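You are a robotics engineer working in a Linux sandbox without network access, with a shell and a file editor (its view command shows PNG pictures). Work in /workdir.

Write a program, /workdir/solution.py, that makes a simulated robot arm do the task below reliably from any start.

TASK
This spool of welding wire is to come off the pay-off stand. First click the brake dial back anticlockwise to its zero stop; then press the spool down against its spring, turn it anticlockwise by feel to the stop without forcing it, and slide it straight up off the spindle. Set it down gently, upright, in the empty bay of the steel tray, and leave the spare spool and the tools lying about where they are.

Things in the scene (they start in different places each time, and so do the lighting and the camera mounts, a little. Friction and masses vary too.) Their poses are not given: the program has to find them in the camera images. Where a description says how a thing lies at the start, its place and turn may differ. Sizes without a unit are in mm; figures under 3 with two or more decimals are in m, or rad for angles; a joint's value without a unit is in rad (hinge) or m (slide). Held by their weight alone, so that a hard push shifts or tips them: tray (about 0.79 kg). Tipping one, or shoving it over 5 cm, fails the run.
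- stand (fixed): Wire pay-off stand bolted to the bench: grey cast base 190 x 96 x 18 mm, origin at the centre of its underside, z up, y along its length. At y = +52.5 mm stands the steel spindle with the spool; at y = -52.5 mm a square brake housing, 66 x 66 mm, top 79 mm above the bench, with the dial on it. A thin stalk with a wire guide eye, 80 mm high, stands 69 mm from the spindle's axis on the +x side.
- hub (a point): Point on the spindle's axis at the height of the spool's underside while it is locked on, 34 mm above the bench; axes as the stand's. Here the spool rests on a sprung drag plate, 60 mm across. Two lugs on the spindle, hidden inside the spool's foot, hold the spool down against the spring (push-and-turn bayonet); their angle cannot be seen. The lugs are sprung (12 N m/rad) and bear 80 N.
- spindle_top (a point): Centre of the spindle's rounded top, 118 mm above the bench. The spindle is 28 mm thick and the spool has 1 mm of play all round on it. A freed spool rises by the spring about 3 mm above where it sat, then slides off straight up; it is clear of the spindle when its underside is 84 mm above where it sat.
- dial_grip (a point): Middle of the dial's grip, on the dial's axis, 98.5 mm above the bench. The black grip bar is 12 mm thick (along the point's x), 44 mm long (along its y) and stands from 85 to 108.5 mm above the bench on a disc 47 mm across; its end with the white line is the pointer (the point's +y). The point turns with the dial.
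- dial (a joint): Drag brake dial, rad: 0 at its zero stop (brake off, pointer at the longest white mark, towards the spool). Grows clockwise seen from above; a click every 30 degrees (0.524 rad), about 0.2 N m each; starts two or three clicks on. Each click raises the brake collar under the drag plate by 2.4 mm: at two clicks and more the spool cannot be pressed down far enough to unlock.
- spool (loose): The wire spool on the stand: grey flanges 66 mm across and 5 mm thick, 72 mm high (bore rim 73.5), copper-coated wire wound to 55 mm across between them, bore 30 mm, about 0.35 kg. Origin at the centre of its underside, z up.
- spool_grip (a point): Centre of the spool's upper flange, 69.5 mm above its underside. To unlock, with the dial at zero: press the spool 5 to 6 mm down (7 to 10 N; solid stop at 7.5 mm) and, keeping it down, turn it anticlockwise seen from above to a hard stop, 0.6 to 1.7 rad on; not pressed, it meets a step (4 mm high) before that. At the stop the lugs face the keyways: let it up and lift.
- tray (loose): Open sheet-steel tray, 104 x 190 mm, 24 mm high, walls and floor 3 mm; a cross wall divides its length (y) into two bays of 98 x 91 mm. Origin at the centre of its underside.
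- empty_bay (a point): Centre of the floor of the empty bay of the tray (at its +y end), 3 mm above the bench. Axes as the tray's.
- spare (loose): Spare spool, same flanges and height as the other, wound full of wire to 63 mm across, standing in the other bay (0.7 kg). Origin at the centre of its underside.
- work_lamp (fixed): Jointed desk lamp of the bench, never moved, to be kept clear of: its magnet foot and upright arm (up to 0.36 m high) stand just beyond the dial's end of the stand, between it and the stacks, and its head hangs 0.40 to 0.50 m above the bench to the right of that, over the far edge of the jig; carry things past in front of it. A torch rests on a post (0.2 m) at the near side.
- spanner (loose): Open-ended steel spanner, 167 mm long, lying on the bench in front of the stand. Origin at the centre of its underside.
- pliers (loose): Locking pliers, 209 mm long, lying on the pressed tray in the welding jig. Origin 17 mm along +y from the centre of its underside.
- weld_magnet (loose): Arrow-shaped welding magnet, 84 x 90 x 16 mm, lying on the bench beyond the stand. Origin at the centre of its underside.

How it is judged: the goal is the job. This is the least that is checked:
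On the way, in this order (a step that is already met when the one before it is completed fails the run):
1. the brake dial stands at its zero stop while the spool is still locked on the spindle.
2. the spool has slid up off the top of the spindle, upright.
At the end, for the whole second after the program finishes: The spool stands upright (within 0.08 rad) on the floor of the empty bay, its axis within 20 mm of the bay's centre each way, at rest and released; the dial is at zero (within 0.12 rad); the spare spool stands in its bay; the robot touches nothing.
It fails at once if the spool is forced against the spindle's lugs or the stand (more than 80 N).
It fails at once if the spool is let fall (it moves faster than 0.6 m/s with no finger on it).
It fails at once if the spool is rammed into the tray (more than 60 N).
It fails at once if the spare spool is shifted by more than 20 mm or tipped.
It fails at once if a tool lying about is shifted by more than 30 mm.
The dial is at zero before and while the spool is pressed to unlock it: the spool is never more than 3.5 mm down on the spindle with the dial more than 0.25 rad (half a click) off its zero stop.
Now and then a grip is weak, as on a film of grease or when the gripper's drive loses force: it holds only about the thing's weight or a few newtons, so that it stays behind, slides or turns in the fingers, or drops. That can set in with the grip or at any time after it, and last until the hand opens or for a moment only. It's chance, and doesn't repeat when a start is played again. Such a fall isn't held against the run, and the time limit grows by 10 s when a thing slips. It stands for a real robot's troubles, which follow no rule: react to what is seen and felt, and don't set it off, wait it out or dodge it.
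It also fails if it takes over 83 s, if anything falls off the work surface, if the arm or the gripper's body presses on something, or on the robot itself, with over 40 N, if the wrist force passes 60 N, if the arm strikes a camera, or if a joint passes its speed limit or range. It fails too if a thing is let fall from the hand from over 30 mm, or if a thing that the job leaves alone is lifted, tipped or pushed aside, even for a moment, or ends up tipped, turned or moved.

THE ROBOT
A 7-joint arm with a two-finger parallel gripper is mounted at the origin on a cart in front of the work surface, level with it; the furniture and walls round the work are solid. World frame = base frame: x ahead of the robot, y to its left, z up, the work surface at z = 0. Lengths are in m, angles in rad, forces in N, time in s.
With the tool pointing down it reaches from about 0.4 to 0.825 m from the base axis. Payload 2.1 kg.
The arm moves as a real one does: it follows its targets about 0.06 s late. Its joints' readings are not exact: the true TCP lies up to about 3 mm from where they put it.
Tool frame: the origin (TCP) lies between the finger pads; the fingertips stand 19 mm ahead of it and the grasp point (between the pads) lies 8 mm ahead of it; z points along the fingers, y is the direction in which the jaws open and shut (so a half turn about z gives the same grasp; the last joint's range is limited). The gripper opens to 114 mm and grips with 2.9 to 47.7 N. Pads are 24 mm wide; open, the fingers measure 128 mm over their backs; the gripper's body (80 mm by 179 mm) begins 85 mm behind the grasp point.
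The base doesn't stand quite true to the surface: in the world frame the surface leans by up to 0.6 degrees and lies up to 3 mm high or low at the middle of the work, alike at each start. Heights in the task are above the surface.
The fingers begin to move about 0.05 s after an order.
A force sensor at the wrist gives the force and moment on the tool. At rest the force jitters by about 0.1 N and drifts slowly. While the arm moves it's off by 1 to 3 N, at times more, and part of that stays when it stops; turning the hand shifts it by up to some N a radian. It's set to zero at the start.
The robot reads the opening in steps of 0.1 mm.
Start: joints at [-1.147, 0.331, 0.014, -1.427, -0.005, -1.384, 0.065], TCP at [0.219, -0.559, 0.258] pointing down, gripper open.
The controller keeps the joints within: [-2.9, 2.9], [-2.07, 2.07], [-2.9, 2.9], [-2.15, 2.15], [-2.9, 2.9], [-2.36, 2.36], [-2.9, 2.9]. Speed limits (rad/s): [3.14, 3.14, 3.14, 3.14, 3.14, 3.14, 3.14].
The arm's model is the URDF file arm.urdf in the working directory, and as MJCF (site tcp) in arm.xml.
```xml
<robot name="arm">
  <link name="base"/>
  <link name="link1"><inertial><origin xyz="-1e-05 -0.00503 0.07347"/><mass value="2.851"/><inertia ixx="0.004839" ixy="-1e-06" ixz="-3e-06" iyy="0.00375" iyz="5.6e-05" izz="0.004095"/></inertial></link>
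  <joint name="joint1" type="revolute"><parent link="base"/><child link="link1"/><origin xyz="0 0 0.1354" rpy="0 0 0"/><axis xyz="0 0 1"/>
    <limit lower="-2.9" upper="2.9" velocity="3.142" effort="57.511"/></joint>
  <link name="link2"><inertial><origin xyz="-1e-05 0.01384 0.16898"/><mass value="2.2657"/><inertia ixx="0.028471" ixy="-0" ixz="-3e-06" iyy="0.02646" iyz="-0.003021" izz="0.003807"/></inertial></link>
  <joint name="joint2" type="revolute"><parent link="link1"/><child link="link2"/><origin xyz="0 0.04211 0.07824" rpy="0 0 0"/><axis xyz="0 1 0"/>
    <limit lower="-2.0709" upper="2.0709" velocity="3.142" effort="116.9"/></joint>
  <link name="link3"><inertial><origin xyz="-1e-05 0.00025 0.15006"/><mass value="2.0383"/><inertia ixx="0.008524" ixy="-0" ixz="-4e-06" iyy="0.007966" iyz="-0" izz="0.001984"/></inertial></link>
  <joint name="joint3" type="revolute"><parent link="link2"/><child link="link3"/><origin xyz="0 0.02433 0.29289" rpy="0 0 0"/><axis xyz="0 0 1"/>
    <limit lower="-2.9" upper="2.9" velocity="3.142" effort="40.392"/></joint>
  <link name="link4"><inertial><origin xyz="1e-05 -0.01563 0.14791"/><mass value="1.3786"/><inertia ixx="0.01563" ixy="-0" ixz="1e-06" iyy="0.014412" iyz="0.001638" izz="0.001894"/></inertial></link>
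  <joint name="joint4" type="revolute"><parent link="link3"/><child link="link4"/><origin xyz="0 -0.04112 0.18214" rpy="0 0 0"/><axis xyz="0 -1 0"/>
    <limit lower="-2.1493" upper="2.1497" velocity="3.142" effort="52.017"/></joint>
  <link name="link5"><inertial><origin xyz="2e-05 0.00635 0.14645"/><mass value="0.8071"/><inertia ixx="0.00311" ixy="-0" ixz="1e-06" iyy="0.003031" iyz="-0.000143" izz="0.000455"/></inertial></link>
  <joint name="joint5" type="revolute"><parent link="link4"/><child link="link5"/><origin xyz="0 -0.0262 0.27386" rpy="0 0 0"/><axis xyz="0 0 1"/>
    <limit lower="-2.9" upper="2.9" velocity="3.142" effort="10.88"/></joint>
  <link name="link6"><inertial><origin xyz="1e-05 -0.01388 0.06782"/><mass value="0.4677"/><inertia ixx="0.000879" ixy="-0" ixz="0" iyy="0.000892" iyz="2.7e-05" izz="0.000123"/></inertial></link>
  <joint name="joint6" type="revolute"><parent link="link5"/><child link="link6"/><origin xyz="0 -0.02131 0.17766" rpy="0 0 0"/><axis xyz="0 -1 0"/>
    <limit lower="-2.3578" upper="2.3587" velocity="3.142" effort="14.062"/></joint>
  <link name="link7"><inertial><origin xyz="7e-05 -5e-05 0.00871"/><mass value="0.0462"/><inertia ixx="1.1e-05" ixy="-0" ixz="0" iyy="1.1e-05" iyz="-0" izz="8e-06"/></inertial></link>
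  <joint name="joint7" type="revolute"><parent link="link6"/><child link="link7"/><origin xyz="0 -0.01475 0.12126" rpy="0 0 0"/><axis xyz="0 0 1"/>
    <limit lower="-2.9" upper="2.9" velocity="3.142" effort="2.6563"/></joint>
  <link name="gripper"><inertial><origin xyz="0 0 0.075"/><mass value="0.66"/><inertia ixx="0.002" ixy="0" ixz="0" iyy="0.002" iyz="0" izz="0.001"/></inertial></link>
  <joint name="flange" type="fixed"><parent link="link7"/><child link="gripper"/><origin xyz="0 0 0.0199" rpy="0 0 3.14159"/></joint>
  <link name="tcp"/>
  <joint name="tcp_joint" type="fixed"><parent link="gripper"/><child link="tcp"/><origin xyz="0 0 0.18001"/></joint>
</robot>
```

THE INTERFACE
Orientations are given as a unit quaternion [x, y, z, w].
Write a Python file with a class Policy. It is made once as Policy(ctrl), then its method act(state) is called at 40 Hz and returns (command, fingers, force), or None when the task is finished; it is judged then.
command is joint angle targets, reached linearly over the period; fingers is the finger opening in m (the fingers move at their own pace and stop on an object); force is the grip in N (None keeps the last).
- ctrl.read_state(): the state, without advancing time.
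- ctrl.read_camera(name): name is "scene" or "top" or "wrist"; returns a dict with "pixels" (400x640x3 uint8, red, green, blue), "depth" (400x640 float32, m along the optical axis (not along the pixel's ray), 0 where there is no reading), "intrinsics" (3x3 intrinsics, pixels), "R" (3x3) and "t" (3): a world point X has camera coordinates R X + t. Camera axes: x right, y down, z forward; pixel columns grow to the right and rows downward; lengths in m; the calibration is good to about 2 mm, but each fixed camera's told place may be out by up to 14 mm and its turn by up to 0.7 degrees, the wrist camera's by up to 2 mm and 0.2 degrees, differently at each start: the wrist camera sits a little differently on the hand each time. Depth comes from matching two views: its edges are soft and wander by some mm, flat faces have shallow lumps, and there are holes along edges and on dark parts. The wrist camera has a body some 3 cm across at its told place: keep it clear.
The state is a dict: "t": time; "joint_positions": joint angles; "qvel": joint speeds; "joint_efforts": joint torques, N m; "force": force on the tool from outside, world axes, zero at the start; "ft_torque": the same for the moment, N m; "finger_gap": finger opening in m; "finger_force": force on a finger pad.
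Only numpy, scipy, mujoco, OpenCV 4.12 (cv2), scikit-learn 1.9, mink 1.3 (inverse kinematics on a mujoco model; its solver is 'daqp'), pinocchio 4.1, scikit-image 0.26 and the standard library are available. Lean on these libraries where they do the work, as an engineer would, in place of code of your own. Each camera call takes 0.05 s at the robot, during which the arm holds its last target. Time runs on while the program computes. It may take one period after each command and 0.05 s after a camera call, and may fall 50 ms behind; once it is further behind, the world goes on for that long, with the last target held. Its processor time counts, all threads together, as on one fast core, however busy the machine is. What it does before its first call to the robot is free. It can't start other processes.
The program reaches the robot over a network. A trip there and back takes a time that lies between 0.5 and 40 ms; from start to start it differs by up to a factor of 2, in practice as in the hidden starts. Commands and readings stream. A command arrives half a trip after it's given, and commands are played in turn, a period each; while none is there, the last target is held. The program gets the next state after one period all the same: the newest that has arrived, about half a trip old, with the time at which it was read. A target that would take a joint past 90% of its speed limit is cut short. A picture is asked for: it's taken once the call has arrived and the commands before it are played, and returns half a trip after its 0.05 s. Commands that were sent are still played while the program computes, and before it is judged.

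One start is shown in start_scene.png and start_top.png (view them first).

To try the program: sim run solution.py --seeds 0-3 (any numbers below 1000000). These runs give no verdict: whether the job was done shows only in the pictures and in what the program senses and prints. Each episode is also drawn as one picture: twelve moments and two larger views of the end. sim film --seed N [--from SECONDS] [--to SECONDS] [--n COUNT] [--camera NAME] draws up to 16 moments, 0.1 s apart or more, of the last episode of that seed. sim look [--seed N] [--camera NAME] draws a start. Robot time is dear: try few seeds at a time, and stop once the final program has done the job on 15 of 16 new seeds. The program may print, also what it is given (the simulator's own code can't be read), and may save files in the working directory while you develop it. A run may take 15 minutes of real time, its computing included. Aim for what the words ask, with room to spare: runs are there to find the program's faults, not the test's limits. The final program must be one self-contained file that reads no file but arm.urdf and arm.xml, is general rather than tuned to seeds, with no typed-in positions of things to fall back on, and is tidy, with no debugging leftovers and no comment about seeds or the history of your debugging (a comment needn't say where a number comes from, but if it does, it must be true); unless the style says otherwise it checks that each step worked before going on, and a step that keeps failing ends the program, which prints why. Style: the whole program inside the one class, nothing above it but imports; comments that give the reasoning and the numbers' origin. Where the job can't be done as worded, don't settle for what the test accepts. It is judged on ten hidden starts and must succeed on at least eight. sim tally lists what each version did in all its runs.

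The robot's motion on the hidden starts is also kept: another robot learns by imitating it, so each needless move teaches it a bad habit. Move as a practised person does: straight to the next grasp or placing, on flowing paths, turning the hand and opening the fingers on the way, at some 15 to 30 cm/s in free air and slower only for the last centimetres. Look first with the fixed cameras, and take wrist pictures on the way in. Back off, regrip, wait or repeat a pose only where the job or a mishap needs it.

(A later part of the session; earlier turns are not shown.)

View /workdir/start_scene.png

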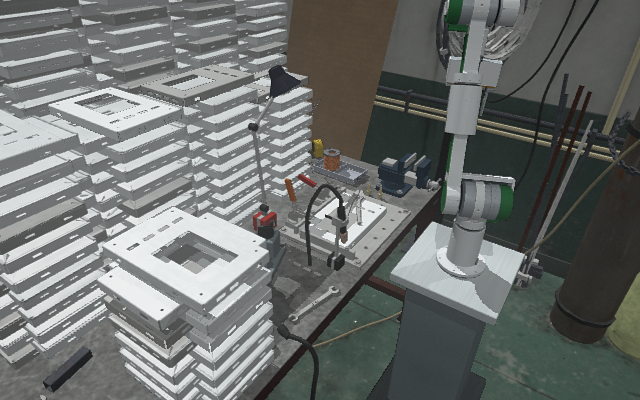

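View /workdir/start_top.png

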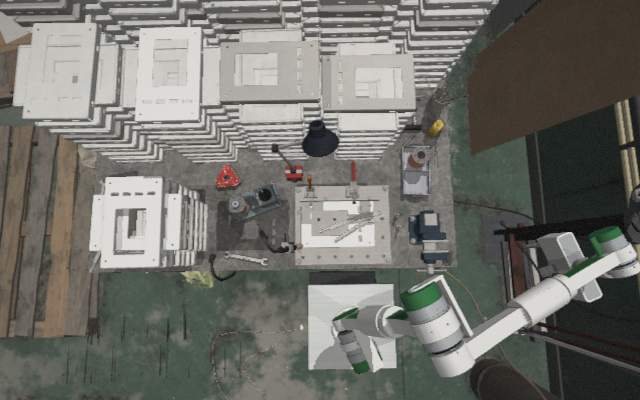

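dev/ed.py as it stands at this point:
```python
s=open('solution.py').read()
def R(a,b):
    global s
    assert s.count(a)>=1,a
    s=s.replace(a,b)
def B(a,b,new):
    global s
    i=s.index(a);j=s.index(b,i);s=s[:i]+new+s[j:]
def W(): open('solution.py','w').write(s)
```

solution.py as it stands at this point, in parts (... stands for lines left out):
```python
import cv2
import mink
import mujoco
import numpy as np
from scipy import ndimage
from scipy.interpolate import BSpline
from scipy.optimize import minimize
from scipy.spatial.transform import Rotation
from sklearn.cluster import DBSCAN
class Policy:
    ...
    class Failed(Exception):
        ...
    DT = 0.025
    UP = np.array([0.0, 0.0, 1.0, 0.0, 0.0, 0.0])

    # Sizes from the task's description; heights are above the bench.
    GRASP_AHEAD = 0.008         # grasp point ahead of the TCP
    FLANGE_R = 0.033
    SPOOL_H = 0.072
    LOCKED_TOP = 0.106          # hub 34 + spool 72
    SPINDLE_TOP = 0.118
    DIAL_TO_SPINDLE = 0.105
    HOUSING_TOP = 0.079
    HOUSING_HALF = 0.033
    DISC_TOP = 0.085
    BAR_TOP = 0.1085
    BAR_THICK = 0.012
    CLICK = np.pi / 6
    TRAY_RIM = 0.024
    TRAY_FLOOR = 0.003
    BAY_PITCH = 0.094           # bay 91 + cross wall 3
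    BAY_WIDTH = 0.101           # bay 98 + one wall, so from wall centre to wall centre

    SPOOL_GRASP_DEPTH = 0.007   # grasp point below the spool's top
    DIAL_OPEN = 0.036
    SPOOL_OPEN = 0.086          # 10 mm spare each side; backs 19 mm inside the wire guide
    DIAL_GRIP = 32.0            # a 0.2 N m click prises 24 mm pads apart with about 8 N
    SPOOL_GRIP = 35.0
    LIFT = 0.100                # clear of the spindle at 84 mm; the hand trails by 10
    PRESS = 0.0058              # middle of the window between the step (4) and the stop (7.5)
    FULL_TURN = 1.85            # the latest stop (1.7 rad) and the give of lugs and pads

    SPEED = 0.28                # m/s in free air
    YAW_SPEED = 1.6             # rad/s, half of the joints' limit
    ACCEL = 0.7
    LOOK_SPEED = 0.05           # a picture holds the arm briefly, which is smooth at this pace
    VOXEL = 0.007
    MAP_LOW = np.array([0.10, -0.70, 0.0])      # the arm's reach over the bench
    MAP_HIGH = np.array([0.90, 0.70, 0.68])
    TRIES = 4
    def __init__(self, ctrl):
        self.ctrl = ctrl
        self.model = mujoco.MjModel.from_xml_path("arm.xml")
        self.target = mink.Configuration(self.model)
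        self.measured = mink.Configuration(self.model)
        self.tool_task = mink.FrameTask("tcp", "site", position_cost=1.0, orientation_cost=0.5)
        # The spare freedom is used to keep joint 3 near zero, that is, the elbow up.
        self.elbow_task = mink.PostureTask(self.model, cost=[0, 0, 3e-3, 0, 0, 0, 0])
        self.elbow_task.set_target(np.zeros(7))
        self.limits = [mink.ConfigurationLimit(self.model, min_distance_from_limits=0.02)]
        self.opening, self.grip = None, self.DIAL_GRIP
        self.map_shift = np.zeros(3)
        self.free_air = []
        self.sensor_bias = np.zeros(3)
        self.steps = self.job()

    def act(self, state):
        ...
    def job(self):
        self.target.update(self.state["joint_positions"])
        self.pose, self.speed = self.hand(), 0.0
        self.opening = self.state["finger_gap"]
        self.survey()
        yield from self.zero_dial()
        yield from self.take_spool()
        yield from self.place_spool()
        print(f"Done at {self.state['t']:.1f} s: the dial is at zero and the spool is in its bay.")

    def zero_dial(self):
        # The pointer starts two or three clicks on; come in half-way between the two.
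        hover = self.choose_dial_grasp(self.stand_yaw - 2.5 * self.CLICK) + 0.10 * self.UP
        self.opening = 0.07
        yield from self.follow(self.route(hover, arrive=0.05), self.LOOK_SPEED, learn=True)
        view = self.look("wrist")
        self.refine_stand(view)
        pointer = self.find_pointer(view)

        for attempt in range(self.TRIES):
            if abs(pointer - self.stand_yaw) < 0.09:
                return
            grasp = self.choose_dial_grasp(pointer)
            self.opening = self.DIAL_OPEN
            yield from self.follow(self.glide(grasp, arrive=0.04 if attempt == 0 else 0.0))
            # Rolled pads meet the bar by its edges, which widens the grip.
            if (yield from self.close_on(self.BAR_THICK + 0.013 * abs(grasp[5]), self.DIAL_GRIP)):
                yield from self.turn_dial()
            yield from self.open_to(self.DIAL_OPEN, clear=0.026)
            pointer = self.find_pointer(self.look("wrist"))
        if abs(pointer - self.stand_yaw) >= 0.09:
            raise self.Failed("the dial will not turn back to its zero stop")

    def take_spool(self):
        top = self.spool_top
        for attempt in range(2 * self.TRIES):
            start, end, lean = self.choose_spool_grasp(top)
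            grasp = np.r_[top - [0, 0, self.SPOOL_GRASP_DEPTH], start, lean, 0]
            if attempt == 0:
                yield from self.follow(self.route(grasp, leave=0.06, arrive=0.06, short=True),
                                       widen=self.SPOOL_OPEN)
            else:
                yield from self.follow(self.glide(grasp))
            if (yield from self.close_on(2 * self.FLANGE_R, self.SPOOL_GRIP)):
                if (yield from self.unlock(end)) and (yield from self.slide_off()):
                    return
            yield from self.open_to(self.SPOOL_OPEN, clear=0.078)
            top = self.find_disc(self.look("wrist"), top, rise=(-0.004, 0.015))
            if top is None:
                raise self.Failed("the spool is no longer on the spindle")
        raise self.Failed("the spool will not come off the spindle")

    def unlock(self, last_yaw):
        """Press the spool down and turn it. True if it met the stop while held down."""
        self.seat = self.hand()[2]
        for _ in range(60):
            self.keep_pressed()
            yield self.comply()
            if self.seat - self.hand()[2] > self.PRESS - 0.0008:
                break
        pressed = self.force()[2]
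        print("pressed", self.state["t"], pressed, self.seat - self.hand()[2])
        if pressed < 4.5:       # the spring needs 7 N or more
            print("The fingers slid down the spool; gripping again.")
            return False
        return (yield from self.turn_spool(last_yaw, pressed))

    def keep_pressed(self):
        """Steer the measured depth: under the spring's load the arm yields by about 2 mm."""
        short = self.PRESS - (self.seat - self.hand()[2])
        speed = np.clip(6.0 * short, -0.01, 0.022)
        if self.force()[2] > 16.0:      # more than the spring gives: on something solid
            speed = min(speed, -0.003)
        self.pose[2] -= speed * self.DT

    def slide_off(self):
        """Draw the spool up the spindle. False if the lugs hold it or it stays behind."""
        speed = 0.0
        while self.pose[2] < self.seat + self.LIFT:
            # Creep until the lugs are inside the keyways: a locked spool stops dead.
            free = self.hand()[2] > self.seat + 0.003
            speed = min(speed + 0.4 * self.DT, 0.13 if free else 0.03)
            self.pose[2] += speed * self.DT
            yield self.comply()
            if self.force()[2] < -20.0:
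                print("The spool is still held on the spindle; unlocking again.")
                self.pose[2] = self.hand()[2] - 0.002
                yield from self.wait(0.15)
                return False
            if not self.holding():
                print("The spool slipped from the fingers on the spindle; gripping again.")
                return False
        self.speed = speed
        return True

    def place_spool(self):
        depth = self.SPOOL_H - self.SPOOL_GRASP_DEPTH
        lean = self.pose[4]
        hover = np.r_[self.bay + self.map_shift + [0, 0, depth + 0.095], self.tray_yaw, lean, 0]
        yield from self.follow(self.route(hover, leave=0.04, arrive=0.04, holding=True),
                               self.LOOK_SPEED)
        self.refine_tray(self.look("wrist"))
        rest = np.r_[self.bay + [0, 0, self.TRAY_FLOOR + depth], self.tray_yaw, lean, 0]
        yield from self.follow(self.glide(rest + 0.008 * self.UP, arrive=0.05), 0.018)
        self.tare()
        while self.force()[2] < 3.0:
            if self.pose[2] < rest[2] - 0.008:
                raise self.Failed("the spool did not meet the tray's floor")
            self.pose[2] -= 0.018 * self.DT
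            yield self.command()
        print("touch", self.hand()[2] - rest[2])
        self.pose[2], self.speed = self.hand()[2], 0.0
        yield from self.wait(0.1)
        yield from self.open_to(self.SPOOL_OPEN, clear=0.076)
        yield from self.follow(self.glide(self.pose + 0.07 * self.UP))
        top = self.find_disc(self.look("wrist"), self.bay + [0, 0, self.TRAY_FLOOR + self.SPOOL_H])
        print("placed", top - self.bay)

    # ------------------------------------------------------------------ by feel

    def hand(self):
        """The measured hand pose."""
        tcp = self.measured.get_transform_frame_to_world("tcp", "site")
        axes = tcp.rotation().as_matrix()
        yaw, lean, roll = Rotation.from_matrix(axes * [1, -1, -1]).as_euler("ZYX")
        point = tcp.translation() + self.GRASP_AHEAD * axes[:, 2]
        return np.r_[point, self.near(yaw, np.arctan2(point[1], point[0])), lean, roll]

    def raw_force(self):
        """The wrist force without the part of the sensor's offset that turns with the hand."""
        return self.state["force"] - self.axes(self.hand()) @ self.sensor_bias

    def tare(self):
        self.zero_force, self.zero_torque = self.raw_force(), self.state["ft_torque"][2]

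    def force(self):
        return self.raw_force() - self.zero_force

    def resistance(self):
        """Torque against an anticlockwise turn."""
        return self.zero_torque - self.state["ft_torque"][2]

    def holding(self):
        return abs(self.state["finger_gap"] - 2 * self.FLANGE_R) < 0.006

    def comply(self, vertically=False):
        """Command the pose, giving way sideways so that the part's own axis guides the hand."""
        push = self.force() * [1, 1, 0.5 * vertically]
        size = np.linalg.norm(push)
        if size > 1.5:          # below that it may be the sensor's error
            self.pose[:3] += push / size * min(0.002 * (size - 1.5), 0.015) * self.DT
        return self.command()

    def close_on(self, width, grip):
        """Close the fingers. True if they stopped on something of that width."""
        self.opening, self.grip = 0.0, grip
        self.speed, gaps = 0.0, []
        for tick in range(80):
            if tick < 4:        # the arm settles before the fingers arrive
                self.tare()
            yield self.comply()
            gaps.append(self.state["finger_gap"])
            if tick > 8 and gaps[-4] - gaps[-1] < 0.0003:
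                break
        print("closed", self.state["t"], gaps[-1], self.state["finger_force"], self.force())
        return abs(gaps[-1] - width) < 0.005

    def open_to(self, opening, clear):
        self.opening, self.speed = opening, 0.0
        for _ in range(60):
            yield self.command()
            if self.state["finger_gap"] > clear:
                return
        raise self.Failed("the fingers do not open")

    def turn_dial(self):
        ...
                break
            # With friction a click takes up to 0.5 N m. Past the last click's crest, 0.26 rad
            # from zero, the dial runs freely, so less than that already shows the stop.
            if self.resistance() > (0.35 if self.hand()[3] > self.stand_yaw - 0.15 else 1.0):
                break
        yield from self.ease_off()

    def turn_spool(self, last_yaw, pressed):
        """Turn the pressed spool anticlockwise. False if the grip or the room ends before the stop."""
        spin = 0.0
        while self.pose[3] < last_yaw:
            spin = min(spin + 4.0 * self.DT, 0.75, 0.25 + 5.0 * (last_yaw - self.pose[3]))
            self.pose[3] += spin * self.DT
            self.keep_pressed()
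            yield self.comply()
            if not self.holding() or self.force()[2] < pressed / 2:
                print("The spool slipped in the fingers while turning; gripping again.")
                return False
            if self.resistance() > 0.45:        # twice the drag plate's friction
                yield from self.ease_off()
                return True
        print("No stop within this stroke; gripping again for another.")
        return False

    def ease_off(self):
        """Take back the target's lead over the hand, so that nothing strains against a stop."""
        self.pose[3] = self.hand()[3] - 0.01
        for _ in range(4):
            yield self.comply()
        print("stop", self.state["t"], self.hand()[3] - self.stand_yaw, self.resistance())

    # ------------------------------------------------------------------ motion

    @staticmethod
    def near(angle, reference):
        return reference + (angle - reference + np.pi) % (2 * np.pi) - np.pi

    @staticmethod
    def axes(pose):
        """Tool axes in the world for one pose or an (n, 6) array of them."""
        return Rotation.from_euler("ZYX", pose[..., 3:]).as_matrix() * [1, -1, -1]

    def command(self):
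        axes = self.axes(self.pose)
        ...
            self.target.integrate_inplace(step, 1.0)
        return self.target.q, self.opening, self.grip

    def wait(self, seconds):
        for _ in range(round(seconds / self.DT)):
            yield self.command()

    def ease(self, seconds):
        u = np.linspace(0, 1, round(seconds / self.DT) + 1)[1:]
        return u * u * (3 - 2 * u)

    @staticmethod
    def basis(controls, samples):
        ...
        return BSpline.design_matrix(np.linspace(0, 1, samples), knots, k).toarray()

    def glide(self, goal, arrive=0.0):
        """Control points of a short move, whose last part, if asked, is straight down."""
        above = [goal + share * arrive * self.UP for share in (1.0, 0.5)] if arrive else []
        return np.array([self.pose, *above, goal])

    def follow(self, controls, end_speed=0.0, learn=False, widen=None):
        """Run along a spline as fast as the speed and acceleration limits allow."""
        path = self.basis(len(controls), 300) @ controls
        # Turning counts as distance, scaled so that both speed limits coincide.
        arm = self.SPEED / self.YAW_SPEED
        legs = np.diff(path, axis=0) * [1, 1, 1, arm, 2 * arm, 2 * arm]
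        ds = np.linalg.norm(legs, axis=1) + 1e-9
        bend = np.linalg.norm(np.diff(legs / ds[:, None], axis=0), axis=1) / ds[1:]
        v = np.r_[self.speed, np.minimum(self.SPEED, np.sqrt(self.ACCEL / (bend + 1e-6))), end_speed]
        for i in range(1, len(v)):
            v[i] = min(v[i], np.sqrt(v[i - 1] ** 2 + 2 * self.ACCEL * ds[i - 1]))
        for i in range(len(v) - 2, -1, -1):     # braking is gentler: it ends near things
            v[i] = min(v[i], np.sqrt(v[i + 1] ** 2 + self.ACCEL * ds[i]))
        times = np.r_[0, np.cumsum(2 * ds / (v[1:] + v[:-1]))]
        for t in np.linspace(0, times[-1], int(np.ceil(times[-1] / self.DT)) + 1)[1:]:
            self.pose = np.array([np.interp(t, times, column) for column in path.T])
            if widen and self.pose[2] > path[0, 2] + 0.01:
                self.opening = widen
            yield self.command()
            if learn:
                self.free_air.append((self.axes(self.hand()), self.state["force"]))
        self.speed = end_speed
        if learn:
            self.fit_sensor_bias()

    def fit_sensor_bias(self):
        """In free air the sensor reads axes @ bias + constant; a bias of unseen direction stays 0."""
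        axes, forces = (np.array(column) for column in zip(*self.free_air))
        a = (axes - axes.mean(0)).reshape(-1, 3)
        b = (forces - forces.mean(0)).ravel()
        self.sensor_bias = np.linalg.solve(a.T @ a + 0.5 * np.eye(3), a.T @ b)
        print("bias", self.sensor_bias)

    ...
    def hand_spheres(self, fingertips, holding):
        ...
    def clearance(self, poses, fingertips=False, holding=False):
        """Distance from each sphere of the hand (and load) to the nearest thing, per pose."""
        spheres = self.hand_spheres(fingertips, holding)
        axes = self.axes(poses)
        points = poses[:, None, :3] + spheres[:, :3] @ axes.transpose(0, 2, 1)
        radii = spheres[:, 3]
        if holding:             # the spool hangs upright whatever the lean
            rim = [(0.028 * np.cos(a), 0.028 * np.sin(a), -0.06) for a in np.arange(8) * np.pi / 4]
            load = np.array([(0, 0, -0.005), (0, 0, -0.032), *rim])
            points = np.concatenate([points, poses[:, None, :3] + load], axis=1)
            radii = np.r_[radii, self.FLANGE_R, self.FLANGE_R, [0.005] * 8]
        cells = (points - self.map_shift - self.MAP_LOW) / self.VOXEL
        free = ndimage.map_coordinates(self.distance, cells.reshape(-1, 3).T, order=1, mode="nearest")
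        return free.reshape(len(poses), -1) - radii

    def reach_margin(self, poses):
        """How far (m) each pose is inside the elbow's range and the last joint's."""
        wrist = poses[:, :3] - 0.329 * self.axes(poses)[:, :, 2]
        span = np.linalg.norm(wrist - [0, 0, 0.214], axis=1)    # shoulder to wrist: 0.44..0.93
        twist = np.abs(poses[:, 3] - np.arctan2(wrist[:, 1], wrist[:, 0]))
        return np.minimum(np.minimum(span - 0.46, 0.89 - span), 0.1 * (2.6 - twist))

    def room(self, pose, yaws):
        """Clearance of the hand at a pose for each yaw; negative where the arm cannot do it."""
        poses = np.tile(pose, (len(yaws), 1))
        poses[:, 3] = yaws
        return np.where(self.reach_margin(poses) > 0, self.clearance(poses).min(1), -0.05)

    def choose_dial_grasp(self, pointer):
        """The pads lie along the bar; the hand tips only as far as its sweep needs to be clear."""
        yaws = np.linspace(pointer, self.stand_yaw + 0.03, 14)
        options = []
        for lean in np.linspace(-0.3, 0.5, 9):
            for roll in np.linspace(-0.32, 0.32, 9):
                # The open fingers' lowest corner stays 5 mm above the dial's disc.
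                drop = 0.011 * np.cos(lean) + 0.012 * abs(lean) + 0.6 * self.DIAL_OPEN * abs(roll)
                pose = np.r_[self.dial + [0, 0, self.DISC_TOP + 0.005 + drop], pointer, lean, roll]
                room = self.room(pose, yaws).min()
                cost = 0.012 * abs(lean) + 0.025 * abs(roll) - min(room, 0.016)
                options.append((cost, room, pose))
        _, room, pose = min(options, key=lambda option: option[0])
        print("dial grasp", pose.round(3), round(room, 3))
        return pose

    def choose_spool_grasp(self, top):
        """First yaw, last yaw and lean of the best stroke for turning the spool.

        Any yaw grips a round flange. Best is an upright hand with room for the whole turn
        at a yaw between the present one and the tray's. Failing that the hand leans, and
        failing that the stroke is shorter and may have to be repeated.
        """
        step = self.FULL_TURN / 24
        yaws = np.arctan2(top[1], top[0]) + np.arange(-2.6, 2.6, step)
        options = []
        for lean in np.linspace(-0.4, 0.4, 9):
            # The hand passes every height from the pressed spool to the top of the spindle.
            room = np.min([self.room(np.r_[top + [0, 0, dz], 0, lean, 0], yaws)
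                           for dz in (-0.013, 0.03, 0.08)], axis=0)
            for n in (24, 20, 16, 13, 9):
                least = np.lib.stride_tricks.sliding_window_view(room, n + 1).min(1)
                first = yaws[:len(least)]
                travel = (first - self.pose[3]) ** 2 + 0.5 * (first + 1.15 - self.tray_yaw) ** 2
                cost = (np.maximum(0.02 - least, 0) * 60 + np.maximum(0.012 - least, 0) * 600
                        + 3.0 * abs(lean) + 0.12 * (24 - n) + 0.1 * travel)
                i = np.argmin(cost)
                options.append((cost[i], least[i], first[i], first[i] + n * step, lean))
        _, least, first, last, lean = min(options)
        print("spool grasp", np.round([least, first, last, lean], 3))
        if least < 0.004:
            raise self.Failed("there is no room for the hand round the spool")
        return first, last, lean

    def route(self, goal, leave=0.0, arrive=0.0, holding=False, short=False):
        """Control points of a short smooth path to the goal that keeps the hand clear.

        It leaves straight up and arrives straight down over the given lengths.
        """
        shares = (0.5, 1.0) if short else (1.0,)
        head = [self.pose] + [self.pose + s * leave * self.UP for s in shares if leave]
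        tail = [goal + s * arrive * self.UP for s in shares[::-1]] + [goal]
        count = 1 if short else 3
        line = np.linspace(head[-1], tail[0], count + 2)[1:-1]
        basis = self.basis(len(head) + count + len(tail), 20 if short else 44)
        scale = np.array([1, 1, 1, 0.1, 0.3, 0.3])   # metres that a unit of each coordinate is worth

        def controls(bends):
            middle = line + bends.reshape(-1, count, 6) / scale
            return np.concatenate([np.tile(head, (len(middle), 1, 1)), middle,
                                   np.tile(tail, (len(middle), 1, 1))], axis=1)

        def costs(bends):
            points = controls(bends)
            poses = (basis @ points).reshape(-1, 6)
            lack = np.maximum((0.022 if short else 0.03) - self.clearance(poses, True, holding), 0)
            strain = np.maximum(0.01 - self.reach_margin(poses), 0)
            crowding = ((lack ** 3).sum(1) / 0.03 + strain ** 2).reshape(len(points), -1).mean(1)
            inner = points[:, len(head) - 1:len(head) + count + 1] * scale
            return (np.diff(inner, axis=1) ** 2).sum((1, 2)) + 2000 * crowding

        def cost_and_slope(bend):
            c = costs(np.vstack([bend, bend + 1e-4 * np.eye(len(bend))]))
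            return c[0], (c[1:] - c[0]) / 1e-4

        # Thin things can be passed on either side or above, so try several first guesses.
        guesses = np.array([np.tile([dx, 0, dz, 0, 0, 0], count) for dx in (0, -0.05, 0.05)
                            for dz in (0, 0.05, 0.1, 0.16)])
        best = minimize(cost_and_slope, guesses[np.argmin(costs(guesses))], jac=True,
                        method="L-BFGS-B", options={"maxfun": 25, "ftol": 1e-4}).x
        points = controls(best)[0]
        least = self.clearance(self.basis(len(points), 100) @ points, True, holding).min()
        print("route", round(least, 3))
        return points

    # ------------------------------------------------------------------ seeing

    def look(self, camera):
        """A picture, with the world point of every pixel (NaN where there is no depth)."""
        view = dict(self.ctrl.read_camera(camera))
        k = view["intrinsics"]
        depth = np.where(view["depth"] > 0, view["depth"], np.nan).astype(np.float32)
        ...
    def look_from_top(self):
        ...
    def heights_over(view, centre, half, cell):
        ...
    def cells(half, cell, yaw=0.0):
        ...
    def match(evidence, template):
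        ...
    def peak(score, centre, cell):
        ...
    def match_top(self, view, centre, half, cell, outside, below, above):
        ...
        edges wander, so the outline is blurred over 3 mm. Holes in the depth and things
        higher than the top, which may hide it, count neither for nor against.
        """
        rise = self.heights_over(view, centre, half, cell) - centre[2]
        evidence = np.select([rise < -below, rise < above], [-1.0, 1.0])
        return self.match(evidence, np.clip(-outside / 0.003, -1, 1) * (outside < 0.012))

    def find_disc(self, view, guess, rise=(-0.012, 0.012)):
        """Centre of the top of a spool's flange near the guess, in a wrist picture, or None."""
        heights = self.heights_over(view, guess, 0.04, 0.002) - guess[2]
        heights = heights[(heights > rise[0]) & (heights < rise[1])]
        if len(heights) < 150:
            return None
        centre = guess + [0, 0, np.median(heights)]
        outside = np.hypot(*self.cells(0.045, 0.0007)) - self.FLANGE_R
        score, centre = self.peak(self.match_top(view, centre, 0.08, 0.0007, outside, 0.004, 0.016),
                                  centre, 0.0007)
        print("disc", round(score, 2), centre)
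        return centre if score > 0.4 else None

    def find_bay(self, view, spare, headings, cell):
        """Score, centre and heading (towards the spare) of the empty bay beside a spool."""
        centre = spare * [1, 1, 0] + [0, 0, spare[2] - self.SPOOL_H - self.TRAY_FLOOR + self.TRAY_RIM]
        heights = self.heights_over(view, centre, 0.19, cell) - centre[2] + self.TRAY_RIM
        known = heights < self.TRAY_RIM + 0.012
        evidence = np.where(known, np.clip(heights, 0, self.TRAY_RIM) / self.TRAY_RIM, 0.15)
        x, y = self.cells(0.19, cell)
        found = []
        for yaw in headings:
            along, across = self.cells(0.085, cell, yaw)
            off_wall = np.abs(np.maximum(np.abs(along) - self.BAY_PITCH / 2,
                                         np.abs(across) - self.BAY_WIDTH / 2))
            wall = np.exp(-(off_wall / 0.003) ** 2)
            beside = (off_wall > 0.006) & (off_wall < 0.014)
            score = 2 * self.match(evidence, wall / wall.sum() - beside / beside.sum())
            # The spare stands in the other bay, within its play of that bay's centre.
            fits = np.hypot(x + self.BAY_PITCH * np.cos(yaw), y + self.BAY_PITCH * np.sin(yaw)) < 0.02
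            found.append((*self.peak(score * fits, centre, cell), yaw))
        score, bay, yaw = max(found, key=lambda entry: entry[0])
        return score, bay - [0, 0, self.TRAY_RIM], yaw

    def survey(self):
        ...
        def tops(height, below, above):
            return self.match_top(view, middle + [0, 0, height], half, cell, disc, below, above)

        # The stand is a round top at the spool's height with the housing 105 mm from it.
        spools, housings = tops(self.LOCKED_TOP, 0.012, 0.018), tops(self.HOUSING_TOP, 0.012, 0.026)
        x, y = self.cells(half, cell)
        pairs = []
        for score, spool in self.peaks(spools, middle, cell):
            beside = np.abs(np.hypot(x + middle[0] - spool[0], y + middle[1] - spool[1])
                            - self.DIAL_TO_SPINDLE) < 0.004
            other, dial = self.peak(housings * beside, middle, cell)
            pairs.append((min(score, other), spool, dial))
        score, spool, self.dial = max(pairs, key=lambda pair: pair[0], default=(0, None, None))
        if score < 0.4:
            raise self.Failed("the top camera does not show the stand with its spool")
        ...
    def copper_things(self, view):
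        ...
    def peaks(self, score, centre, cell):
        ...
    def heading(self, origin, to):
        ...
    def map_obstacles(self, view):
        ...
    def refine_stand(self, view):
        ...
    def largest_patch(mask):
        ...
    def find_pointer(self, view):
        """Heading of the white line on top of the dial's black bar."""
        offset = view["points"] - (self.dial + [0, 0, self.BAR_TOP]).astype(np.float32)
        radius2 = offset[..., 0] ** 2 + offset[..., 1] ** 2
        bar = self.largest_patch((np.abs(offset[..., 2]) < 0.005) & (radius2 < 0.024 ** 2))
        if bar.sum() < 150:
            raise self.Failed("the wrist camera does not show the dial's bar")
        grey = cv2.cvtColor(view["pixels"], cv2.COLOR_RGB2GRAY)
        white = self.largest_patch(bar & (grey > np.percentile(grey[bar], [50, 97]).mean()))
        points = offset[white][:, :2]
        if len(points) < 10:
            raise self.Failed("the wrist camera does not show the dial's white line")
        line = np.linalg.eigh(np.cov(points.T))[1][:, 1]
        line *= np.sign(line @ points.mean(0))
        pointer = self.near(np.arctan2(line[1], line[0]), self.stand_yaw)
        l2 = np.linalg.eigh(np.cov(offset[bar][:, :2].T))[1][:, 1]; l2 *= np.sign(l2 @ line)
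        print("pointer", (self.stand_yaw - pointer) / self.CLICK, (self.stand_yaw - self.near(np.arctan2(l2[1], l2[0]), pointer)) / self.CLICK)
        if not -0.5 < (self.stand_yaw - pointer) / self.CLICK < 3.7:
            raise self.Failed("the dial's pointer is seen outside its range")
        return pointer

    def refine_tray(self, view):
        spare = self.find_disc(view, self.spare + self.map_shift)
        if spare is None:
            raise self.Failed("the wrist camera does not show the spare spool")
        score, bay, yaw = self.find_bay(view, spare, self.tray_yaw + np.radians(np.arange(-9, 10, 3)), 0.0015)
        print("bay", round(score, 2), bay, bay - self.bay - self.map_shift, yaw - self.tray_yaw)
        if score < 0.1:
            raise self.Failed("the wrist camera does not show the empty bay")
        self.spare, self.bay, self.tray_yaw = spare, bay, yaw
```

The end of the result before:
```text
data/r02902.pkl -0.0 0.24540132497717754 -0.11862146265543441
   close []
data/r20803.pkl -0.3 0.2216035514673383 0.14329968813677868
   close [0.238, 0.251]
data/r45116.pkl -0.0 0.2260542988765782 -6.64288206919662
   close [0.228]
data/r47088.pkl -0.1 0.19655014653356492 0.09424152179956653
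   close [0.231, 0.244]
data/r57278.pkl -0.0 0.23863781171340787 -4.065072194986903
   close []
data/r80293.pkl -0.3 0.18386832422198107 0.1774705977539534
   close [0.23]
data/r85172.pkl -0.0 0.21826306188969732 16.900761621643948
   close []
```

```bash
cd /workdir; cat > dev/ed5.py <<'E'
from ed import *
import ed,re
B("    def zero_dial(self):","    # ------------------------------------------------------------------ by feel",'''    def zero_dial(self):
        # The pointer starts two or three clicks on; come in half-way between the two.
        hover = self.choose_dial_grasp(self.stand_yaw - 2.5 * self.CLICK) + 0.10 * self.UP
        self.opening = 0.07     # wide enough not to hide the housing from the wrist camera
        yield from self.follow(self.route(hover, arrive=0.05), self.LOOK_SPEED)
        self.fit_sensor_bias()
        view = self.look("wrist")
        self.refine_stand(view)
        pointer = self.find_pointer(view)

        for attempt in range(self.TRIES):
            grasp = self.choose_dial_grasp(pointer)
            self.opening = self.DIAL_OPEN
            yield from self.follow(self.glide(grasp, arrive=0.04 if attempt == 0 else 0.0))
            # Rolled pads meet the bar by its edges, which widens the grip.
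            if (yield from self.close_on(self.BAR_THICK + 0.01 * abs(grasp[5]), self.DIAL_GRIP)):
                yield from self.turn_dial()
            yield from self.open_to(self.DIAL_OPEN, clear=0.026)
            pointer = self.find_pointer(self.look("wrist"))
            if abs(pointer - self.stand_yaw) < 0.09:
                return
            print("The dial is not at zero yet; gripping it again.")
        raise self.Failed("the dial will not turn back to its zero stop")

    def move_spool(self):
        """Bring the spool to the bay, fetching it again from wherever a slip leaves it."""
        top = self.locked_top
        for _ in range(self.TRIES):
            on_spindle = np.linalg.norm((top - self.locked_top)[:2]) < 0.008
            carry = yield from (self.take_off_spindle(top) if on_spindle else self.pick_up(top))
            placed = carry is not None and (yield from self.set_down(carry))
            top = yield from (self.check_placed() if placed else self.find_dropped())
            # The bay's walls leave the spool 12 mm of play along the tray and 16 across.
            if (np.linalg.norm((top - self.bay)[:2]) < 0.018
                    and abs(top[2] - self.bay[2] - self.TRAY_FLOOR - self.SPOOL_H) < 0.004):
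                return
            print("The spool is not in its bay; fetching it.")
        raise self.Failed("the spool keeps ending up outside its bay")

    def take_off_spindle(self, top):
        """Grip, unlock and lift the spool, whose top is given. Returns the route to the tray."""
        turn_left, blocked = self.FULL_TURN, False
        for attempt in range(2 * self.TRIES):
            # Locked, the spool sits at its first height or lower; freed, 3 mm higher.
            rise = top[2] - self.locked_top[2]
            free = rise > 0.0018 and not blocked
            grasp, last_yaw = self.choose_spool_grasp(top, 0.0 if free else turn_left)
            yield from self.reach_for(grasp)
            if (yield from self.close_on(2 * self.FLANGE_R, self.SPOOL_GRIP)):
                self.seat = self.hand()[2] - rise
                if free or (yield from self.unlock(last_yaw)):
                    carry = self.route_to_tray(self.seat + self.LIFT)
                    if (yield from self.slide_off()):
                        return carry
                    blocked = self.holding()
                # A slipping spool turns less than the hand, so always allow the shortest turn.
                turn_left = max(turn_left - (self.pose[3] - grasp[3]), 0.7)
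            yield from self.open_to(self.SPOOL_OPEN, clear=0.078)
            yield from self.wait(0.15)      # the spool settles on its spring
            top = self.find_flange(self.look("wrist"), self.locked_top, below=0.009, above=0.02)
            if top is None:
                return None
        raise self.Failed("the spool will not come off the spindle")

    def pick_up(self, top):
        """Lift a spool that stands free. Returns the route to the tray, or None if it was missed."""
        grasp, _ = self.choose_spool_grasp(top, 0.0, fingertips=True)
        yield from self.reach_for(grasp)
        if (yield from self.close_on(2 * self.FLANGE_R, self.SPOOL_GRIP)):
            carry = self.route_to_tray(self.pose[2] + 0.04)
            yield from self.follow(self.glide(carry[0]), self.LOOK_SPEED)
            return carry
        return None

    def reach_for(self, grasp):
        """Bring the open fingers round the spool: directly if they are there, else from above."""
        if np.linalg.norm((grasp - self.pose)[:2]) < 0.008:
            yield from self.follow(self.glide(grasp))
        else:
            leave = 0.06 if self.pose[2] < grasp[2] + 0.04 else 0.0
            yield from self.follow(self.route(grasp, leave, arrive=0.06, short=True), widen=True)

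    def route_to_tray(self, height):
        """The carry from the given height above the hand's place to a view over the bay."""
        start = np.r_[self.pose[:2], height, self.pose[3:]]
        above = self.SPOOL_H - self.SPOOL_GRASP_DEPTH + 0.095
        hover = np.r_[self.bay + [0, 0, above], self.tray_yaw, self.pose[4], 0]
        return self.route(hover, leave=0.04, arrive=0.04, holding=True, start=start)

    def set_down(self, carry):
        """Carry the spool over and lower it until the floor takes it. False if it is lost."""
        def lost():
            return not self.holding()

        carry[:2] += self.pose - carry[0]
        if not (yield from self.follow(carry, self.LOOK_SPEED, until=lost)):
            return False
        view = self.look("wrist")
        self.refine_tray(view)
        # See where the spool really sits in the fingers: it may have slid down them.
        hand = self.hand()[:3]
        top = self.find_flange(view, hand + [0, 0, self.SPOOL_GRASP_DEPTH], below=0.025, above=0.006)
        if top is None:
            top = hand + [0, 0, self.SPOOL_GRASP_DEPTH]
        rest = self.bay + [0, 0, self.TRAY_FLOOR + self.SPOOL_H] + hand - top
        rest = np.r_[rest, self.tray_yaw, self.pose[4], 0]

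        creep = 0.018           # with the arm's 3.5 N/mm and 0.1 s of delay, a touch of 6 N
        self.tare()
        yield from self.follow(self.glide(rest + 0.007 * self.UP, arrive=0.05), creep,
                               until=lambda: lost() or self.force()[2] > 8.0)
        if self.force()[2] < 3.0:
            self.tare()
        while not lost() and self.force()[2] < 3.0:     # about the spool's weight
            # If the grip is weak, the floor pushes the spool up the pads without being felt.
            if self.pose[2] < rest[2] - 0.007:
                break
            self.pose[2] -= creep * self.DT
            yield self.command()
        if lost():
            return False
        self.pose[2] = self.hand()[2]
        yield from self.open_to(self.SPOOL_OPEN, clear=0.078)
        return True

    def check_placed(self):
        """Draw the hand off the spool and return the top of the spool as it then stands."""
        yield from self.follow(self.glide(self.pose + 0.07 * self.UP))
        top = self.find_flange(self.look("wrist"), self.bay + [0, 0, self.TRAY_FLOOR + self.SPOOL_H])
        return top if top is not None else (yield from self.find_dropped())

    def find_dropped(self):
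        """Look down from where the spool was lost and return its top, if it stands upright."""
        print("The spool is not in the fingers; looking for it.")
        self.opening = self.SPOOL_OPEN
        lookout = self.pose.copy()
        lookout[2], lookout[4:] = max(self.pose[2], 0.24), 0.0
        yield from self.follow(self.glide(lookout))
        for _ in range(self.TRIES):
            yield from self.wait(0.5)       # it may still be rocking
            top = self.find_loose_spool(self.look("wrist"))
            if top is not None:
                return top
        raise self.Failed("the spool was dropped and does not stand upright below the hand")

''')
R("        yield from self.take_spool()\n        yield from self.place_spool()\n","        yield from self.move_spool()\n")
B("    def tare(self):","    def holding",'''    def tare(self):
        self.zero_force, self.zero_moment = self.raw_force(), self.state["ft_torque"]

    def force(self):
        return self.raw_force() - self.zero_force

    def resistance(self):
        """Torque against an anticlockwise turn, about the vertical through the grasp point."""
        lever = self.SENSOR_LEVER * self.axes(self.pose)[:, 2]
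        return (self.zero_moment - self.state["ft_torque"] + np.cross(lever, self.force()))[2]

''')
R("    TRIES = 4\n","    SENSOR_LEVER = 0.23         # sensor to grasp point, from the moments that side forces gave\n    TRIES = 4\n")
R("SPOOL_GRASP_DEPTH = 0.007 ","SPOOL_GRASP_DEPTH = 0.011 ")
R("    SPINDLE_TOP = 0.118\n","")
R("# a 0.2 N m click prises 24 mm pads apart with about 8 N","# a click that catches (0.7 N m) prises 24 mm pads with 29 N")
R("    SPOOL_GRIP = 35.0\n","    SPOOL_GRIP = 35.0           # friction must carry the 10 N press and the turn together\n")
R("# 10 mm spare each side; backs 19 mm inside the wire guide","# 10 mm spare each side, and well inside the wire guide")
R("from side forces","from side forces") if False else None
R("self.spool_top","self.locked_top")
R("find_disc(view, self.locked_top)","find_flange(view, self.locked_top)")
R("        self.map_shift, self.locked_top = shift, spool\n","        self.map_shift, self.locked_top = shift, spool\n        self.bay, self.spare = self.bay + shift, self.spare + shift\n")
R("self.find_disc(view, self.spare + self.map_shift)","self.find_flange(view, self.spare)")
R("    def refine_tray(self, view):\n",'    def refine_tray(self, view):\n        """Place the spare and the empty bay from close by."""\n')
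# feel
R('''        for _ in range(60):
            yield self.command()
            if self.state["finger_gap"] > clear:''','''        for _ in range(60):
            yield self.command()
            if self.state["finger_gap"] > clear:''')
R("    def open_to(self, opening, clear):\n",'    def open_to(self, opening, clear):\n        """Open the fingers and wait until their gap is over clear."""\n')
ed.s=ed.s.replace("    def turn_spool(",'''    def unlock(self, last_yaw):
        """Press the spool down and turn it. True if it met the stop while held down."""
        for _ in range(60):
            self.keep_pressed()
            yield self.comply()
            if self.seat - self.hand()[2] > self.PRESS - 0.0008 or self.force()[2] > 14.0:
                break
        if self.force()[2] < 4.5:       # the spring needs 7 N or more
            print("The fingers slid down the spool; gripping again.")
            return False
        return (yield from self.turn_spool(last_yaw, min(self.force()[2], 9.0)))

    def keep_pressed(self):
        """Steer the measured depth: under the spring's load the arm yields by 2 to 6 mm."""
        short = self.PRESS - (self.seat - self.hand()[2])
        speed = np.clip(6.0 * short, -0.01, 0.022)
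        if self.force()[2] > 14.0:      # more than the spring gives: on something solid
            speed = min(speed, -0.003)
        self.pose[2] -= speed * self.DT

    def turn_spool(''')
R("    def ease_off(self):",'''    def slide_off(self):
        """Draw the spool up the spindle. False if the lugs hold it or it stays behind."""
        speed = 0.0
        while self.pose[2] < self.seat + self.LIFT:
            # Creep until the lugs are inside the keyways: a locked spool stops dead.
            free = self.hand()[2] > self.seat + 0.003
            speed = min(speed + 0.4 * self.DT, 0.13 if free else 0.03)
            self.pose[2] += speed * self.DT
            yield self.comply()
            if self.force()[2] < -20.0:     # its weight and rubbing come to about half of that
                print("The spool is still held on the spindle; unlocking again.")
                self.pose[2] = self.hand()[2] - 0.002
                yield from self.wait(0.15)
                return False
            if not self.holding():
                print("The spool slipped from the fingers on the spindle; gripping again.")
                return False
        self.speed = speed
        return True

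    def ease_off(self):''')
R("    def comply(self, vertically=False):\n        \"\"\"Command the pose, giving way sideways so that the part's own axis guides the hand.\"\"\"","    def comply(self, vertically=False):\n        \"\"\"Command the pose, giving way to side forces so that the part's own axis guides the hand.\"\"\"")
B("    def ease(self","    @staticmethod\n    def basis","")
B("    def follow(self","    def fit_sensor_bias",'''    def follow(self, controls, end_speed=0.0, widen=False, until=lambda: False):
        """Run along a spline as fast as the limits allow. False if until() cut it short.

        With widen, the fingers open for the spool as soon as the hand is on its way.
        """
        path = self.basis(len(controls), 300) @ controls
        # Turning counts as distance, scaled so that both speed limits coincide.
        arm = self.SPEED / self.YAW_SPEED
        legs = np.diff(path, axis=0) * [1, 1, 1, arm, 2 * arm, 2 * arm]
        ds = np.linalg.norm(legs, axis=1) + 1e-9
        bend = np.linalg.norm(np.diff(legs / ds[:, None], axis=0), axis=1) / ds[1:]
        v = np.r_[self.speed, np.minimum(self.SPEED, np.sqrt(self.ACCEL / (bend + 1e-6))), end_speed]
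        for i in range(1, len(v)):
            v[i] = min(v[i], np.sqrt(v[i - 1] ** 2 + 2 * self.ACCEL * ds[i - 1]))
        for i in range(len(v) - 2, -1, -1):     # braking is gentler: it ends near things
            v[i] = min(v[i], np.sqrt(v[i + 1] ** 2 + self.ACCEL * ds[i]))
        times = np.r_[0, np.cumsum(2 * ds / (v[1:] + v[:-1]))]

        unloaded = self.raw_force()
        for t in np.linspace(0, times[-1], int(np.ceil(times[-1] / self.DT)) + 1)[1:]:
            self.pose = np.array([np.interp(t, times, column) for column in path.T])
            if widen and np.linalg.norm((self.pose - path[0])[:3]) > 0.01:
                self.opening = self.SPOOL_OPEN
            yield self.command()
            self.readings.append((self.axes(self.hand()), self.state["force"]))
            if np.linalg.norm(self.raw_force() - unloaded) > 28.0:
                self.pose = self.hand()
                yield self.command()
                raise self.Failed("the hand ran into something on its way")
            if until():
                self.speed = 0.0
                return False
        self.speed = end_speed
        return True

''')
R("self.free_air","self.readings")
R('''"""In free air the sensor reads axes @ bias + constant; a bias of unseen direction stays 0."""''','''"""Fit the readings so far, all from free air, as axes @ bias + constant.

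        The ridge term keeps the bias at zero along any axis that has not been tipped or turned.
        """''')
B("    def choose_spool_grasp","    def route(",'''    def choose_spool_grasp(self, top, turn, fingertips=False):
        """The grasp of the spool with the given top, and the last yaw it can be turned to.

        Any yaw grips a round flange. Best is an upright hand with room for the whole turn
        at a yaw between the present one and the tray's. Failing that the hand leans, and
        failing that the stroke is shorter and may have to be repeated.
        """
        point = top - [0, 0, self.SPOOL_GRASP_DEPTH]
        step = self.FULL_TURN / 24
        yaws = np.arctan2(top[1], top[0]) + np.arange(-2.6, 2.6, step)
        # On a second grip the hand is there already, and turning it back is mere delay.
        pull_to_tray = 0.5 if turn == self.FULL_TURN else 0.0
        options = []
        for lean in np.linspace(-0.4, 0.4, 9):
            # The hand passes every height from the pressed spool to the top of the spindle.
            room = np.min([self.room(np.r_[point + [0, 0, dz], 0, lean, 0], yaws, fingertips)
                           for dz in (-self.PRESS, 0.04, 0.09)], axis=0)
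            for n in (24, 20, 16, 13, 9) if turn else (0,):
                least = np.lib.stride_tricks.sliding_window_view(room, n + 1).min(1)
                first = yaws[:len(least)]
                travel = (first - self.pose[3]) ** 2 + pull_to_tray * (first + 1.15 - self.tray_yaw) ** 2
                cost = (60 * np.maximum(0.02 - least, 0) + 600 * np.maximum(0.012 - least, 0)
                        + 3.0 * abs(lean) + 1.5 * max(turn - n * step, 0) - 0.005 * n + 0.1 * travel)
                i = np.argmin(cost)
                options.append((cost[i], least[i], first[i], first[i] + n * step, lean))
        _, least, first, last, lean = min(options)
        if least < 0.002:
            raise self.Failed("there is no room for the hand round the spool")
        return np.r_[point, first, lean, 0], last

''')
R("def room(self, pose, yaws):","def room(self, pose, yaws, fingertips=False):")
R("self.clearance(poses).min(1), -0.05)","self.clearance(poses, fingertips).min(1), -0.05)")
R("holding=False, short=False):","holding=False, short=False, start=None):")
R("        head = [self.pose] + [self.pose + s * leave * self.UP for s in shares if leave]","        start = self.pose if start is None else start\n        head = [start] + [start + s * leave * self.UP for s in shares if leave]")
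R("over the given lengths.","over the given lengths. A short route\n        goes from part to part: it bends once and may pass closer to things.")
B("        points = controls(best)[0]","    # ------------------------------------------------------------------ seeing","        return controls(best)[0]\n\n")
R("        _, room, pose = min(options, key=lambda option: option[0])\n        print(\"dial grasp\", pose.round(3), round(room, 3))\n        return pose","        return min(options, key=lambda option: option[0])[1]")
R("options.append((cost, room, pose))","options.append((cost, pose))")
B("    def find_disc(","    def find_bay",'''    def find_flange(self, view, guess, below=0.012, above=0.012):
        """Centre of the top of a level flange near the guess, in a wrist picture, or None."""
        heights = self.heights_over(view, guess, 0.04, 0.002) - guess[2]
        heights = heights[(heights > -below) & (heights < above)]
        if len(heights) < 150:
            return None
        # The flange is the commonest level there; the spindle's top and the pads are not flat.
        levels = np.arange(-below, above, 0.001)
        level = levels[np.argmax((np.abs(heights - levels[:, None]) < 0.0015).sum(1))]
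        centre = guess + [0, 0, np.median(heights[np.abs(heights - level) < 0.002])]
        cell = 0.0007
        outside = np.hypot(*self.cells(0.045, cell)) - self.FLANGE_R
        score, centre = self.peak(self.match_top(view, centre, 0.08, cell, outside, 0.004, 0.016),
                                  centre, cell)
        return centre if score > 0.4 else None

    def find_loose_spool(self, view):
        """Top of an upright spool that is not where the map has one, or is back on the spindle."""
        points = view["points"][::3, ::3].reshape(-1, 3)
        points = points[(points[:, 2] > 0.05) & (points[:, 2] < self.hand()[2] - 0.03)]
        new = points[self.free_space(points) > 0.014]
        guesses = [self.locked_top + [0, 0, 0.005]]
        if len(new):
            labels = DBSCAN(eps=0.01, min_samples=8).fit_predict(new)
            for label in range(labels.max() + 1):
                thing = new[labels == label]
                highest = thing[thing[:, 2] > np.percentile(thing[:, 2], 90) - 0.006]
                if len(highest) > 40:
                    guesses.append(highest.mean(0))
        tops = (self.find_flange(view, guess) for guess in guesses)
        return next((top for top in tops
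                     if top is not None and np.linalg.norm(top - self.spare) > self.FLANGE_R), None)

''')
B("        cells = (points - self.map_shift","    def reach_margin",'''        return self.free_space(points.reshape(-1, 3)).reshape(len(poses), -1) - radii

    def free_space(self, points):
        """Distance from each point to the nearest thing in the map."""
        cells = (points - self.map_shift - self.MAP_LOW) / self.VOXEL
        return ndimage.map_coordinates(self.distance, cells.T, order=1, mode="nearest")

''')
B("        l2 = np.linalg","        if not -0.5","")
# drop the development prints
ed.s=re.sub(r'\n +print\("(closed|stop|bias|stand|trays|housing|bay)",.*','',ed.s)
W()
E
python dev/ed5.py; grep -n 'print' solution.py
cat > dev/mk.sh <<'E'
cat solution.py dev/wrap.py > dev/logged.py
E
cat > dev/wrap.py <<'E'

import pickle as _p
_Base=Policy
np.set_printoptions(precision=3,suppress=True)
class Policy(_Base):
    def __init__(s,c):
        super().__init__(c); s._log=[]; s._views=[]
    def look(s,n):
        v=super().look(n); s._views.append((n,s.state['t'],{k:v[k] for k in ('pixels','depth','intrinsics','R','t')})); return v
    def find_flange(s,v,g,**k):
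        r=super().find_flange(v,g,**k);print('  flange',None if r is None else (r-g)*1000);return r
    def find_pointer(s,v):
        r=super().find_pointer(v);print('  clicks %.2f'%((s.stand_yaw-r)/s.CLICK));return r
    def choose_spool_grasp(s,*a,**k):
        r=super().choose_spool_grasp(*a,**k);print('  grasp',r[0],round(r[1],2));return r
    def act(s,st):
        r=super().act(st)
        g=s.steps;names=[]
        while g is not None and g.gi_frame is not None: names.append(g.gi_code.co_name); g=g.gi_yieldfrom
        try: f=s.force();res=s.resistance()
        except Exception: f=np.zeros(3);res=0
        s._log.append(dict(st,pose=s.pose.copy(),hand=s.hand(),f=f,res=res,ph='/'.join(names[1:]),q=s.target.q))
        if r is None:
            k='%05d'%(abs(s._views[0][2]['t'][0]*1e7)%1e5)
            _p.dump((s._log,s._views),open(f'/workdir/data/r{k}.pkl','wb'));print('log',k)
        return r
E
cat > dev/run.sh <<'E'
sh dev/mk.sh; sim run ${2:-dev/logged.py} --seeds $1 | grep -vE 'drawn|printed' | sed 's/(forces.*limit)//; s/  */ /g' | paste -sd'|' | sed 's/|seed/\nseed/g'
E
rm data/r*; sh dev/run.sh 14-19
```

```text
87:            print(f"Stopped at {state['t']:.1f} s: {why}")
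99:        print(f"Done at {self.state['t']:.1f} s: the dial is at zero and the spool is in its bay.")
122:            print("The dial is not at zero yet; gripping it again.")
137:            print("The spool is not in its bay; fetching it.")
234:        print("The spool is not in the fingers; looking for it.")
315:                print("The dial prised the fingers apart; gripping again.")
331:            print("The fingers slid down the spool; gripping again.")
352:                print("The spool slipped in the fingers while turning; gripping again.")
357:        print("No stop within this stroke; gripping again for another.")
370:                print("The spool is still held on the spindle; unlocking again.")
375:                print("The spool slipped from the fingers on the spindle; gripping again.")
seed 14: ran (22.11 s, 0.7 s of it while the program computed)| peaks : {'wrist_N': 9.02, 'joint_speed': 0.7}| flange [ 1.4 -12.6 -0.822]| clicks 2.55| clicks 0.03| grasp [ 0.432 0.347 0.094 -0.304 0. 0. ] 1.55| flange [-2.1 -6.3 0.007]| flange [-0.7 -0.7 -1.36]| flange [ 0. -0.7 -0.385]| Done at 20.8 s: the dial is at zero and the spool is in its bay.| log 58761
seed 15: ran (22.69 s, 0.66 s of it while the program computed)| peaks : {'wrist_N': 10.93, 'joint_speed': 0.57}| flange [ 2.1 -7.7 -0.682]| clicks 2.47| clicks 0.05| grasp [0.412 0.4 0.094 0.869 0. 0. ] 2.72| The fingers slid down the spool; gripping again.| flange [0. 2.1 0.469]| grasp [0.412 0.402 0.095 0.332 0. 0. ] 2.18| flange [0. 0.7 0.742]| flange [1.4 1.4 0.652]| flange [-0.7 -0.7 -0.1]| Done at 21.3 s: the dial is at zero and the spool is in its bay.| log 88507
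seed 16: ran (20.76 s, 0.66 s of it while the program computed)| peaks : {'wrist_N': 8.72, 'joint_speed': 0.57}| flange [12.6 11.2 -0.711]| clicks 2.50| clicks 0.02| grasp [ 0.432 0.356 0.094 -0.137 0. 0. ] 1.71| flange [ 2.8 -3.5 0.934]| flange [-0.7 -0.7 -0.664]| flange [-0.7 -0.7 -0.289]| Done at 19.4 s: the dial is at zero and the spool is in its bay.| log 06583
seed 17: ran (21.85 s, 0.65 s of it while the program computed)| peaks : {'wrist_N': 9.29, 'joint_speed': 0.67}| flange [15.4 -6.3 0.027]| clicks 1.98| clicks 0.01| grasp [0.446 0.345 0.095 0.987 0. 0. ] 2.84| flange [ 6.3 -5.6 0.497]| flange [ 1.4 0. -0.743]| flange [ 0. -0.7 -0.352]| Done at 20.5 s: the dial is at zero and the spool is in its bay.| log 40572
seed 18: ran (21.72 s, 0.33 s of it while the program computed)| peaks : {'wrist_N': 8.56, 'joint_speed': 0.56}| flange [ -9.8 -12.6 -1.736]| clicks 3.00| clicks -0.01| grasp [0.4 0.383 0.093 0.554 0. 0. ] 2.4| flange [-1.4 2.8 1.259]| flange [ 0.7 -0.7 -0.037]| flange [ 0. 0. -0.251]| Done at 20.4 s: the dial is at zero and the spool is in its bay.| log 84143
seed 19: ran (21.3 s, 0.6 s of it while the program computed)| peaks : {'wrist_N': 8.5, 'joint_speed': 0.64}| flange [-10.5 -16.1 -2.76]| clicks 2.04| clicks 0.03| grasp [0.432 0.386 0.092 0.826 0. 0. ] 2.68| flange [ 2.1 -9.1 1.014]| flange [ 0.7 0. -0.3]| flange [ 0. 0. -0.531]| Done at 19.9 s: the dial is at zero and the spool is in its bay.| log 05608|6 run
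```

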